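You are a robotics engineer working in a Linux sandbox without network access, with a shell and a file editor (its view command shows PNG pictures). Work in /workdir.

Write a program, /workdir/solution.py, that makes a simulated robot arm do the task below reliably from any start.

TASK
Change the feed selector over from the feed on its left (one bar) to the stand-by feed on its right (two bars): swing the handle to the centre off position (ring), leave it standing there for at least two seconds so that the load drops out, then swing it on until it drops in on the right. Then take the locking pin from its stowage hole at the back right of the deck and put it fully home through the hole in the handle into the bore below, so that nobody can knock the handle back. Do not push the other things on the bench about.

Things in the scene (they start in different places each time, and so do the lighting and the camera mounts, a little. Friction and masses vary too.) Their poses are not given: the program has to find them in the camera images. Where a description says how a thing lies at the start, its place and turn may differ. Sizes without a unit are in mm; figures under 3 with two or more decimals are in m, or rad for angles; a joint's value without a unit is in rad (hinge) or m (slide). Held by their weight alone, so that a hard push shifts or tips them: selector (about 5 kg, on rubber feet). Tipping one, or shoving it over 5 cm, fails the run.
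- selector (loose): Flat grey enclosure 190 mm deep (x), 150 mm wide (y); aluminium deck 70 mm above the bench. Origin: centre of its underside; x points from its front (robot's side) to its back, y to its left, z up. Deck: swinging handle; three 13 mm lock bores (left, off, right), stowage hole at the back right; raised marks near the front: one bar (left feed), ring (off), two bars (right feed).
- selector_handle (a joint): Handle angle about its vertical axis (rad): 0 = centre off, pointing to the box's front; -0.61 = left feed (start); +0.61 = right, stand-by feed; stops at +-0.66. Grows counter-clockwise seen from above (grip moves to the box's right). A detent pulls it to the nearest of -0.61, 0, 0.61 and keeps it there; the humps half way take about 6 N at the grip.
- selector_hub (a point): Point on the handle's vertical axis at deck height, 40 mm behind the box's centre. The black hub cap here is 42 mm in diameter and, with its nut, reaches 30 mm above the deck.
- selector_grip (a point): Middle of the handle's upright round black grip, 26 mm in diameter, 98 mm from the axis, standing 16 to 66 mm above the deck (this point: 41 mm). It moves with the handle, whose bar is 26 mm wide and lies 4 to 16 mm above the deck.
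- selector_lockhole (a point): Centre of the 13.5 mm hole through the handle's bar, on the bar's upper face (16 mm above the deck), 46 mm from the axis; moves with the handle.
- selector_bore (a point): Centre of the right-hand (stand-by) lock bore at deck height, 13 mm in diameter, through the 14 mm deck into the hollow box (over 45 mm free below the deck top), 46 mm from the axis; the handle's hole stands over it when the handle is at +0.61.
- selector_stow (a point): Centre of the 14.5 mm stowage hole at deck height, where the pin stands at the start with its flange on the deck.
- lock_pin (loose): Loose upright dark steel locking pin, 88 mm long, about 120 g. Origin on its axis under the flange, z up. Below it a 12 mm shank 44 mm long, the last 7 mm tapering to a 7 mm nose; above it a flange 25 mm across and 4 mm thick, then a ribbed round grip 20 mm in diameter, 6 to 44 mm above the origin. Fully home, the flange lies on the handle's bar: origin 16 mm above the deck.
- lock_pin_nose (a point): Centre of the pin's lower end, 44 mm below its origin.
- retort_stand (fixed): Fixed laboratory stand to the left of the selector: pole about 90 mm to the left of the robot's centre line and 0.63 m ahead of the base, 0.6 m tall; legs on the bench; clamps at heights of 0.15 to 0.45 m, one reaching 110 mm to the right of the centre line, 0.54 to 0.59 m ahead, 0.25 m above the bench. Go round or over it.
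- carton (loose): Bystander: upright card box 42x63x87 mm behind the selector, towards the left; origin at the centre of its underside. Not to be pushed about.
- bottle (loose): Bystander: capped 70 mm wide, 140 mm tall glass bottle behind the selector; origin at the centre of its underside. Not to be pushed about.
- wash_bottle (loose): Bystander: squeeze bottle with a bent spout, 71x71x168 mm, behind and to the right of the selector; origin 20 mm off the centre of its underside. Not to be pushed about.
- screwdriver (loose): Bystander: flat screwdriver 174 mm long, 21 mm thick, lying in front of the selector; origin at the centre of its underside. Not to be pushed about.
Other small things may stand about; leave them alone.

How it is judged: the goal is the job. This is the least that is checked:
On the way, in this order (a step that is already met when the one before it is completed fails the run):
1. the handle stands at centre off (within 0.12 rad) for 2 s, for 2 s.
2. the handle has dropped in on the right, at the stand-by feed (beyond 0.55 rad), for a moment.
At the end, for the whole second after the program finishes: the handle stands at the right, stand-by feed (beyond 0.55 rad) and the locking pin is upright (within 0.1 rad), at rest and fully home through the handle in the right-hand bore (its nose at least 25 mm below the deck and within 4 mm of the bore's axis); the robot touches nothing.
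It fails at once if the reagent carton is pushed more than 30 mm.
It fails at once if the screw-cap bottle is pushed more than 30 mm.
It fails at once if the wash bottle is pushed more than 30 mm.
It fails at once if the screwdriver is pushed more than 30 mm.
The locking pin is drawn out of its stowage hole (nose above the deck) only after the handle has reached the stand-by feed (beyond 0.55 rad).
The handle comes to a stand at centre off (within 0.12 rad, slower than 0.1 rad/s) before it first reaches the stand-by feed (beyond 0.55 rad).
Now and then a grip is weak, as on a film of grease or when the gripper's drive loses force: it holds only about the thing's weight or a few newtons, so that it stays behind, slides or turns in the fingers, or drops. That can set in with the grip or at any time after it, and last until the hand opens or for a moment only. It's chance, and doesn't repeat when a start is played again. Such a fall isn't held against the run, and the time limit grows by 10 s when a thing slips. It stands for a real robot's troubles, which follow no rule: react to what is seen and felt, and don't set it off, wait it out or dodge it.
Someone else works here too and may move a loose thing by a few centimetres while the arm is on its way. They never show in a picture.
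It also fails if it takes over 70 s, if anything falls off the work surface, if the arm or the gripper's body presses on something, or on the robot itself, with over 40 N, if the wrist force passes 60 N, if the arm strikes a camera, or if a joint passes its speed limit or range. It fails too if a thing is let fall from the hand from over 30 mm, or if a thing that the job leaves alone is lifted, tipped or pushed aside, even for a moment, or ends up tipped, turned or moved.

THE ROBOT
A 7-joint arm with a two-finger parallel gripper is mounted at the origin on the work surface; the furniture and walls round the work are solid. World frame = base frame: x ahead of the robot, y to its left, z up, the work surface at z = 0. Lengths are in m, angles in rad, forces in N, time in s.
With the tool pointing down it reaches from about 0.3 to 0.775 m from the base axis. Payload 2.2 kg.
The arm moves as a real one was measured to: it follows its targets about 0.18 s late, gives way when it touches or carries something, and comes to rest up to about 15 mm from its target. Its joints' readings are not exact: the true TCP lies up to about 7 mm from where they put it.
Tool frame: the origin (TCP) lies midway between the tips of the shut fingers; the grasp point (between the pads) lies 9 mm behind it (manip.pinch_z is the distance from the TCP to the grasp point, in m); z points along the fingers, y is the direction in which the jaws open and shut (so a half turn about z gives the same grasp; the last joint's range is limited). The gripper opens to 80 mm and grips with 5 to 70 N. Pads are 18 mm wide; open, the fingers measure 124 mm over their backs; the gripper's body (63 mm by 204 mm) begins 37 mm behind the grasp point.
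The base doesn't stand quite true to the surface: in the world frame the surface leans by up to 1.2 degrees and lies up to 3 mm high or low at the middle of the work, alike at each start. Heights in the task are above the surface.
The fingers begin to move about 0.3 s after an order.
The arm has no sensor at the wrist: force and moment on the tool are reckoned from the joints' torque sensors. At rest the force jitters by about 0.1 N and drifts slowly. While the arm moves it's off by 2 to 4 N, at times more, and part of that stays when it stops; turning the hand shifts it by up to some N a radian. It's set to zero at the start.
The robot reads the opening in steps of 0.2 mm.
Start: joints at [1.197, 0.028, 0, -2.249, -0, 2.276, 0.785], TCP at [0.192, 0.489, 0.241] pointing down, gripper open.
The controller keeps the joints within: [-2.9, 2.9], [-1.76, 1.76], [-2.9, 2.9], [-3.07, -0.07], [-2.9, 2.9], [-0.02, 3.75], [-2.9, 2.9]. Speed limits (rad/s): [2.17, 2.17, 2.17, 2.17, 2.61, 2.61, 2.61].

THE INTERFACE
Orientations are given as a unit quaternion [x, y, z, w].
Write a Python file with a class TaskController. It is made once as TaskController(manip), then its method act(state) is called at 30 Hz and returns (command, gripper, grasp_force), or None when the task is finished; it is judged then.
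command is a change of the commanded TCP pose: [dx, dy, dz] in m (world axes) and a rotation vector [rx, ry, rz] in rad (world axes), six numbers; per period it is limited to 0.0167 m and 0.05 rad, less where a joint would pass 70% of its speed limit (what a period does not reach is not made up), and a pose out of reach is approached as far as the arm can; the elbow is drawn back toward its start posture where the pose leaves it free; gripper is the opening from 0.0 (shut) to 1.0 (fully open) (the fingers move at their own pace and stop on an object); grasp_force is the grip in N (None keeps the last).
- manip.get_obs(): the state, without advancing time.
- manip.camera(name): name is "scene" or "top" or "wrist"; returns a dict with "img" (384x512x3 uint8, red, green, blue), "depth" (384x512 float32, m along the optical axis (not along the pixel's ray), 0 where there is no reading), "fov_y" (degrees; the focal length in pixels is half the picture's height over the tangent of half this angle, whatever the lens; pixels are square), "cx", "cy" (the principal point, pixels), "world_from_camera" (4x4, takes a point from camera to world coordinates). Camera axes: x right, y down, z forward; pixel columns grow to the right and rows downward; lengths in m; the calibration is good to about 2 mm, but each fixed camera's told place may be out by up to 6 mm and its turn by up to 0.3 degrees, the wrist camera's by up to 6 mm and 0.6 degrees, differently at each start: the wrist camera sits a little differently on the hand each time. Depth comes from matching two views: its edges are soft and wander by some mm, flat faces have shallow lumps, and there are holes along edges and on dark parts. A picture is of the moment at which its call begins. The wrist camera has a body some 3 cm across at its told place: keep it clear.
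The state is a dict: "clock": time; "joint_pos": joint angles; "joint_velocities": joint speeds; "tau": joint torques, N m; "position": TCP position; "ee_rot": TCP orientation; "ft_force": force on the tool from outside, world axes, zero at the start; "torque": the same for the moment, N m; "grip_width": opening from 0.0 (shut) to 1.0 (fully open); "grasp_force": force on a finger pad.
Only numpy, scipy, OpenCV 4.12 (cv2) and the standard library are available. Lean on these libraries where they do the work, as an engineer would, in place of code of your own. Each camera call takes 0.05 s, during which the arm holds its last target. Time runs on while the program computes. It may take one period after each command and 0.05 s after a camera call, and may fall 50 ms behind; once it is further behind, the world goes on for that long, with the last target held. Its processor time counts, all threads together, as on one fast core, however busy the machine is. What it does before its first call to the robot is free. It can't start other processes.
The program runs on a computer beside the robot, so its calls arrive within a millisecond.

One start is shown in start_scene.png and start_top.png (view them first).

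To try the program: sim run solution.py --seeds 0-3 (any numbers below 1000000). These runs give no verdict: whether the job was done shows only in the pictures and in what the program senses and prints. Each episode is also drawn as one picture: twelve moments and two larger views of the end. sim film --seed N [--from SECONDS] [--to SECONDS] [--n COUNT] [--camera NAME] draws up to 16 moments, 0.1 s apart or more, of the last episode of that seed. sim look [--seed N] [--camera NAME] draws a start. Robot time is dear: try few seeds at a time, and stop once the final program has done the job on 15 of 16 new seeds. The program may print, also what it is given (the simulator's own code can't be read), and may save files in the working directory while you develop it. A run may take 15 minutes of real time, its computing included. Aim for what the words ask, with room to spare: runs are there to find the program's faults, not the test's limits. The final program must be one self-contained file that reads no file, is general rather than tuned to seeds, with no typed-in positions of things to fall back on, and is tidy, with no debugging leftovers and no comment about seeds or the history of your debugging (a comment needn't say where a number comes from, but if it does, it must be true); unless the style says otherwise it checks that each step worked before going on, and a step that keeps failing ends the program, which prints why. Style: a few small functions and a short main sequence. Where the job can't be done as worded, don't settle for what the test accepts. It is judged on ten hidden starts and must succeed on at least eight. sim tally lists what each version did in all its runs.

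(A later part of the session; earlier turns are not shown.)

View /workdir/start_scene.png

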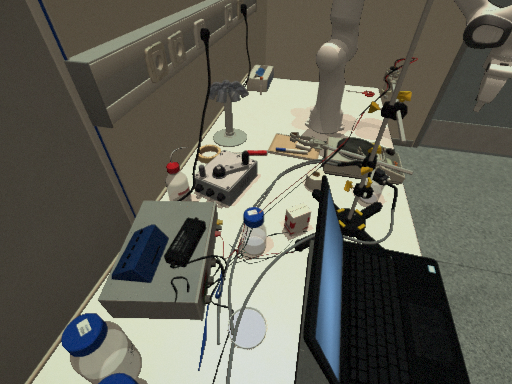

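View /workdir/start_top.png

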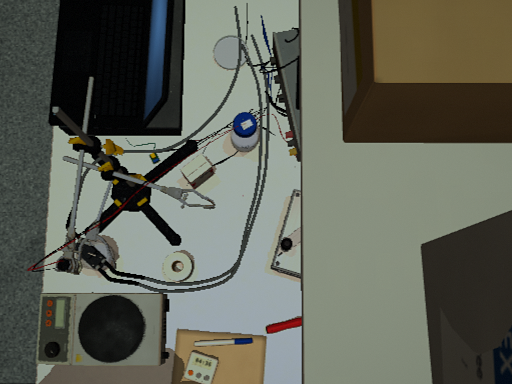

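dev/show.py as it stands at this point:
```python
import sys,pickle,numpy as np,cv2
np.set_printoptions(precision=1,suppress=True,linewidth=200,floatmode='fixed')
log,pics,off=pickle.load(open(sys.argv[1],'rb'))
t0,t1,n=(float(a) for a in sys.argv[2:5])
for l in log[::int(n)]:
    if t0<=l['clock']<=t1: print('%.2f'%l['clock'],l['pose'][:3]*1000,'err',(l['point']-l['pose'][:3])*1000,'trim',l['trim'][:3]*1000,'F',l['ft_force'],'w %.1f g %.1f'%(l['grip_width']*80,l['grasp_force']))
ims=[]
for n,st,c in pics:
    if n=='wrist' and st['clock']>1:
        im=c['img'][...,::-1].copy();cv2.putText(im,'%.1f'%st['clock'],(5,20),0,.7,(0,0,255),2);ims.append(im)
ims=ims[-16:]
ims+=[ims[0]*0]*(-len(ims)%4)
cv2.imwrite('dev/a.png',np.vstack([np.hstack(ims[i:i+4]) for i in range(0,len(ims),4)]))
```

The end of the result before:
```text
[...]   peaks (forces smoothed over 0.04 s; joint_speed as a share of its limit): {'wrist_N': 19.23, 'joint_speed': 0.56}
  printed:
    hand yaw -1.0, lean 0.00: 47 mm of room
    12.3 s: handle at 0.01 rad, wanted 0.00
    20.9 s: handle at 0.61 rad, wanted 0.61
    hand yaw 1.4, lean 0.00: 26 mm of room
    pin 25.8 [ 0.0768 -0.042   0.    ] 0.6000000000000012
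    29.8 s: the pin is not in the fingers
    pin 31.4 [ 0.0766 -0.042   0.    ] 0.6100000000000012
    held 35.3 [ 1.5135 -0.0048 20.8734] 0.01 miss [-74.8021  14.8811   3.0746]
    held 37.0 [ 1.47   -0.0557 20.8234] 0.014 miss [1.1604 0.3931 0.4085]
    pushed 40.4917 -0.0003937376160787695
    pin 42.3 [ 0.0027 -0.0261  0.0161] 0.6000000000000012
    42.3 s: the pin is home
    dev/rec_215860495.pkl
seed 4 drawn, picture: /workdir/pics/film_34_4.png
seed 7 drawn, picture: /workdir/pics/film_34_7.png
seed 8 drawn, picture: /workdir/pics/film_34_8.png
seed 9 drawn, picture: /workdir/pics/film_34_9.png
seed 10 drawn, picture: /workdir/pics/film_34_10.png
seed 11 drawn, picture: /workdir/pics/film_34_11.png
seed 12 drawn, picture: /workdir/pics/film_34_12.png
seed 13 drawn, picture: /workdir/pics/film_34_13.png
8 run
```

```bash
cd /workdir; python3 dev/show.py dev/rec_215748605.pkl 30.6 33.2 3; echo;  python3 dev/show.py dev/rec_215802893.pkl 33 35.5 4; echo; python3 dev/show.py dev/rec_215860495.pkl 27.5 30.6 3; python3 - <<'E'
import pickle,numpy as np
log=pickle.load(open('dev/rec_215860495.pkl','rb'))[0]
F=np.array([l['ft_force'] for l in log]);d=np.linalg.norm(F[10:]-F[:-10],axis=1)
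for i in np.argsort(-d)[:12]: print(round(log[i+10]['clock'],2),round(d[i],1),end='; ')
E
sim film --seed 8 --from 30.5 --to 33 --n 12 --camera wrist
```

View /workdir/pics/film_34_8.png

```text
30.62 [ 628.0 -207.4   95.3] err [0.4 0.2 0.8] trim [ 4.2 -4.4 -3.6] F [ 2.2 10.7  2.1] w 38.1 g 0.0
30.72 [ 628.0 -207.4   95.3] err [0.6 0.1 0.6] trim [ 4.2 -4.4 -3.6] F [ 2.2 10.2  1.9] w 38.1 g 0.0
30.82 [ 628.0 -207.4   95.3] err [0.6 0.1 0.3] trim [ 4.2 -4.4 -3.6] F [ 2.2 10.1  1.7] w 36.9 g 0.0
30.92 [ 628.0 -207.4   95.3] err [0.6 0.1 0.1] trim [ 4.2 -4.4 -3.6] F [ 2.2 10.2  1.3] w 28.9 g 0.0
31.02 [ 628.0 -207.4   95.3] err [0.6 0.2 0.1] trim [ 4.2 -4.4 -3.6] F [1.7 9.7 1.2] w 19.2 g 26.5
31.12 [ 628.0 -207.4   95.3] err [0.6 0.2 0.1] trim [ 4.2 -4.4 -3.6] F [ 2.0 10.1  1.1] w 18.9 g 40.0
31.22 [ 628.0 -207.4   97.3] err [ 0.6  0.1 -2.0] trim [ 3.8 -4.5 -3.6] F [ 2.0 10.1  1.1] w 19.2 g 29.9
31.32 [ 628.0 -207.2  102.5] err [ 0.7 -0.1 -7.0] trim [ 3.4 -4.5 -3.5] F [1.6 9.5 0.4] w 19.4 g 8.0
31.42 [ 628.0 -207.1  110.7] err [  1.1  -0.5 -14.8] trim [ 2.6 -4.2 -2.1] F [1.7 8.5 0.1] w 19.6 g 7.9
31.52 [ 628.1 -206.8  121.0] err [  2.1  -1.0 -23.3] trim [ 0.8 -3.7  1.6] F [ 1.8 10.7 -0.0] w 19.6 g 7.9
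31.62 [ 628.1 -206.6  131.3] err [  2.5  -1.2 -28.4] trim [-0.8 -3.3  6.0] F [ 0.7 11.1  1.7] w 19.6 g 7.9
31.72 [ 628.1 -206.4  141.5] err [  2.3  -1.4 -28.2] trim [-1.8 -2.7  7.7] F [ 0.8  9.4 -1.9] w 19.4 g 7.9
31.82 [ 628.1 -206.2  150.8] err [  2.4  -1.7 -22.7] trim [-3.0 -1.9  4.7] F [1.3 8.2 1.0] w 11.9 g 0.0
31.92 [ 628.2 -206.1  156.9] err [  2.4  -1.9 -13.0] trim [-4.4 -0.9 -1.9] F [1.4 9.6 2.5] w 1.5 g 0.0
32.02 [ 628.2 -206.0  160.0] err [ 2.0 -1.7 -5.4] trim [-5.1 -0.3 -6.4] F [1.4 9.8 2.2] w 0.5 g 0.0
32.12 [ 628.2 -206.0  160.4] err [ 1.2 -1.2 -2.6] trim [-5.2  0.1 -6.3] F [ 0.0 11.2  2.0] w 0.5 g 0.0
32.22 [ 628.2 -206.0  160.4] err [ 0.4 -0.9 -3.3] trim [-4.9  0.4 -2.7] F [ 0.6 10.4  1.9] w 0.5 g 0.0
32.32 [ 628.2 -206.0  160.4] err [ 0.1 -0.8 -3.5] trim [-4.8  0.6 -0.8] F [ 1.1 10.9  2.4] w 0.5 g 0.0
32.47 [ 628.2 -206.0  160.4] err [ 0.1 -0.8 -3.5] trim [-4.8  0.6 -0.8] F [0.2 9.8 1.4] w 0.5 g 0.0
32.57 [ 628.2 -206.0  160.4] err [ 0.1 -0.8 -3.5] trim [-4.8  0.6 -0.8] F [-0.1  9.7  1.6] w 0.5 g 0.0
32.67 [ 628.2 -206.0  160.4] err [ 0.1 -0.8 -3.5] trim [-4.8  0.6 -0.8] F [-0.6  9.8  1.3] w 0.5 g 0.0
32.77 [ 628.2 -206.0  160.4] err [ 0.1 -0.8 -3.5] trim [-4.8  0.6 -0.8] F [-0.3  9.5  1.7] w 6.5 g 0.0
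32.87 [ 628.2 -206.0  160.4] err [ 0.1 -0.8 -3.5] trim [-4.8  0.6 -0.8] F [-0.2  9.2  1.5] w 16.0 g 0.0
32.97 [ 628.2 -206.0  160.4] err [ 0.1 -0.8 -3.5] trim [-4.8  0.6 -0.8] F [-0.3  9.1  1.6] w 25.9 g 0.0
33.07 [ 628.2 -206.0  160.4] err [ 0.1 -0.8 -3.5] trim [-4.8  0.6 -0.8] F [-0.6  9.5  1.4] w 35.4 g 0.0
33.17 [ 628.2 -206.0  160.4] err [ 0.1 -0.7 -3.5] trim [-4.8  0.6 -0.8] F [-0.2  9.3  1.5] w 37.6 g 0.0

33.08 [ 525.0 -310.6  140.6] err [-0.3  0.2 11.0] trim [ 5.9 -6.2  4.5] F [0.0 1.0 1.1] w 19.2 g 32.0
33.21 [ 525.1 -310.7  135.3] err [-0.1  0.1 13.1] trim [ 5.9 -6.2  4.5] F [-0.9  1.8  0.4] w 19.2 g 32.0
33.34 [ 525.1 -310.8  130.0] err [-0.1  0.0 13.6] trim [ 5.9 -6.2  4.5] F [-0.3 -1.0 -0.3] w 19.2 g 32.0
33.48 [ 525.2 -310.8  124.6] err [-0.1 -0.0 13.2] trim [ 5.9 -6.2  4.5] F [ 1.7  0.7 -0.5] w 19.2 g 32.0
33.61 [ 525.3 -310.9  119.3] err [-0.3  0.0 12.9] trim [ 5.9 -6.2  4.5] F [ 0.5 -1.3  0.2] w 19.2 g 32.0
33.74 [ 525.3 -311.0  114.0] err [-0.4  0.1 12.8] trim [ 5.9 -6.2  4.5] F [-1.8 -0.1  1.0] w 19.2 g 32.0
33.88 [ 525.4 -311.0  108.6] err [-0.4  0.3 12.9] trim [ 5.9 -6.2  4.5] F [0.9 0.0 2.1] w 19.2 g 32.0
34.01 [ 525.4 -311.1  103.3] err [-0.5  0.5 13.1] trim [ 5.9 -6.2  4.5] F [ 0.7 -0.6  1.7] w 19.2 g 32.0
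34.14 [ 525.5 -311.2   98.0] err [-0.5  0.7 13.5] trim [ 5.9 -6.2  4.5] F [-1.3 -1.3  6.4] w 19.2 g 32.0
34.27 [ 525.6 -311.3   92.6] err [-0.6  0.4 17.2] trim [ 5.9 -6.2  4.5] F [-1.8  1.5  5.1] w 19.2 g 32.0
34.41 [ 525.4 -311.0  109.5] err [-0.4 -0.1 -1.1] trim [ 5.9 -6.2  4.5] F [-2.2  1.6  2.0] w 19.2 g 32.0
34.54 [ 525.4 -311.0  109.5] err [-0.2 -0.2 -0.9] trim [ 5.9 -6.2  4.5] F [-2.5  1.4  0.5] w 19.2 g 32.0
34.67 [ 525.4 -311.0  109.5] err [-0.2 -0.2 -0.9] trim [ 5.9 -6.2  4.5] F [-2.6  1.4 -0.2] w 19.2 g 32.0
34.81 [ 525.4 -311.0  109.5] err [-0.2 -0.2 -0.9] trim [ 5.9 -6.2  4.5] F [-2.6  1.6  0.0] w 19.2 g 32.0
34.94 [ 525.4 -311.0  109.5] err [ 0.9 -0.8  0.2] trim [ 5.9 -6.2  4.5] F [-0.7  0.5  2.0] w 25.2 g 0.0
35.08 [ 525.4 -311.0  109.5] err [ 3.3 -2.1  2.5] trim [ 5.9 -6.2  4.5] F [0.7 1.2 1.2] w 36.4 g 0.0
35.21 [ 525.4 -311.0  109.5] err [ 4.0 -2.5  3.2] trim [ 5.9 -6.2  4.5] F [0.2 2.0 1.4] w 37.8 g 0.0
35.34 [ 525.4 -311.0  114.0] err [ 4.0 -2.5 -1.3] trim [ 3.9 -4.9  2.8] F [0.3 1.9 1.5] w 38.1 g 0.0
35.48 [ 525.4 -311.0  130.5] err [  4.1  -2.5 -17.8] trim [ 1.1 -3.2  2.0] F [0.3 1.8 1.1] w 38.1 g 0.0

27.59 [ 600.4 -329.8   95.6] err [-1.3  1.2  1.5] trim [ 4.2 -3.1 -3.5] F [2.3 1.2 2.1] w 38.1 g 0.0
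27.69 [ 600.4 -329.8   95.6] err [-1.7  0.7  0.8] trim [ 5.2 -3.1 -3.5] F [2.4 0.9 3.2] w 38.1 g 0.0
27.79 [ 600.4 -329.8   95.6] err [-1.8  0.4  0.3] trim [ 6.2 -3.1 -3.3] F [2.5 1.4 3.3] w 38.1 g 0.0
27.89 [ 600.4 -329.8   95.6] err [-1.3  0.4  0.1] trim [ 6.5 -3.3 -3.2] F [1.9 1.4 2.2] w 38.1 g 0.0
27.99 [ 600.4 -329.8   95.6] err [-0.3  0.4  0.2] trim [ 6.3 -3.5 -3.3] F [1.6 0.9 2.7] w 38.1 g 0.0
28.09 [ 600.4 -329.8   95.6] err [0.3 0.4 0.3] trim [ 6.3 -3.5 -3.3] F [1.9 1.5 3.0] w 38.1 g 0.0
28.19 [ 600.4 -329.8   95.6] err [0.5 0.2 0.3] trim [ 6.3 -3.5 -3.3] F [0.8 0.8 3.4] w 38.1 g 0.0
28.29 [ 600.4 -329.8   95.6] err [0.5 0.1 0.2] trim [ 6.3 -3.5 -3.3] F [1.1 0.6 3.1] w 38.1 g 0.0
28.39 [ 600.4 -329.8   95.6] err [ 0.5 -0.0  0.1] trim [ 6.3 -3.5 -3.3] F [0.8 0.3 2.8] w 31.8 g 0.0
28.49 [ 600.4 -329.8   95.6] err [ 0.5 -0.1  0.1] trim [ 6.3 -3.5 -3.3] F [0.6 0.3 2.9] w 22.3 g 0.0
28.59 [ 600.4 -329.8   95.6] err [ 0.5 -0.1  0.1] trim [ 6.3 -3.5 -3.3] F [0.4 0.7 3.3] w 18.9 g 40.0
28.69 [ 600.4 -329.8   96.6] err [ 0.6 -0.1 -0.9] trim [ 6.1 -3.4 -3.3] F [0.3 0.7 3.4] w 18.9 g 40.0
28.79 [ 600.4 -329.8  100.7] err [ 0.6 -0.2 -5.0] trim [ 5.8 -3.3 -3.4] F [0.9 0.3 2.8] w 19.6 g 3.9
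28.89 [ 600.3 -329.7  107.9] err [  0.9  -0.3 -12.0] trim [ 5.3 -3.2 -2.4] F [0.2 0.1 2.1] w 19.6 g 3.3
28.99 [ 600.2 -329.7  117.8] err [  1.4  -1.0 -21.1] trim [ 4.3 -2.3  0.8] F [0.1 0.0 1.0] w 19.6 g 3.2
29.09 [ 600.1 -329.6  128.1] err [  1.4  -1.9 -28.2] trim [ 3.7 -0.9  6.2] F [ 1.5  0.1 -0.7] w 19.6 g 3.2
29.19 [ 600.0 -329.5  138.4] err [  1.8  -2.4 -29.4] trim [2.6 0.6 9.1] F [ 0.3  2.0 -1.0] w 19.6 g 3.2
29.29 [ 600.0 -329.5  148.3] err [  3.1  -2.4 -24.4] trim [0.4 1.8 6.5] F [ 0.7 -1.7 -3.2] w 18.2 g 3.6
29.39 [ 599.9 -329.4  155.4] err [  4.3  -1.7 -14.8] trim [-2.5  2.2 -0.5] F [ 3.3 -0.1  0.7] w 3.2 g 0.0
29.49 [ 599.9 -329.4  159.6] err [ 4.2 -0.7 -6.8] trim [-4.5  1.8 -5.1] F [2.6 0.6 1.5] w 0.5 g 0.0
29.59 [ 599.8 -329.4  160.6] err [ 3.1 -0.2 -3.2] trim [-5.4  1.6 -6.7] F [ 3.0 -0.2 -0.6] w 0.5 g 0.0
29.69 [ 599.8 -329.4  160.6] err [ 1.8 -0.5 -3.7] trim [-5.5  2.1 -3.0] F [ 3.7 -0.7 -0.3] w 0.5 g 0.0
29.79 [ 599.8 -329.4  160.6] err [ 0.8 -0.9 -4.5] trim [-5.3  2.6 -0.3] F [ 2.4  0.7 -0.1] w 0.5 g 0.0
29.94 [ 599.8 -329.4  160.6] err [ 0.9 -1.0 -4.0] trim [-5.3  2.6 -0.3] F [2.4 0.3 0.4] w 0.5 g 0.0
30.04 [ 599.8 -329.4  160.6] err [ 1.1 -1.0 -3.5] trim [-5.3  2.6 -0.3] F [ 2.8 -0.2  0.5] w 0.5 g 0.0
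30.14 [ 599.8 -329.4  160.6] err [ 1.1 -1.0 -3.3] trim [-5.3  2.6 -0.3] F [ 2.4  0.3 -0.1] w 0.5 g 0.0
30.24 [ 599.8 -329.4  160.6] err [ 1.2 -1.0 -3.2] trim [-5.3  2.6 -0.3] F [ 2.5  0.1 -0.1] w 6.5 g 0.0
30.34 [ 599.8 -329.4  160.6] err [ 1.2 -1.0 -3.2] trim [-5.3  2.6 -0.3] F [ 2.3  0.3 -0.2] w 16.0 g 0.0
30.44 [ 599.8 -329.4  160.6] err [ 1.2 -1.0 -3.2] trim [-5.3  2.6 -0.3] F [ 2.4  0.2 -0.1] w 25.9 g 0.0
30.54 [ 599.8 -329.4  160.6] err [ 1.2 -0.9 -3.2] trim [-5.3  2.6 -0.3] F [ 2.4  0.1 -0.4] w 35.4 g 0.0
40.49 19.1; 11.79 18.6; 11.86 18.0; 11.82 17.7; 11.96 17.5; 11.89 17.5; 11.93 17.3; 11.99 17.3; 40.83 17.2; 11.72 17.1; 12.03 16.8; 11.76 16.5; picture: /workdir/pics/part_0_8.png
```

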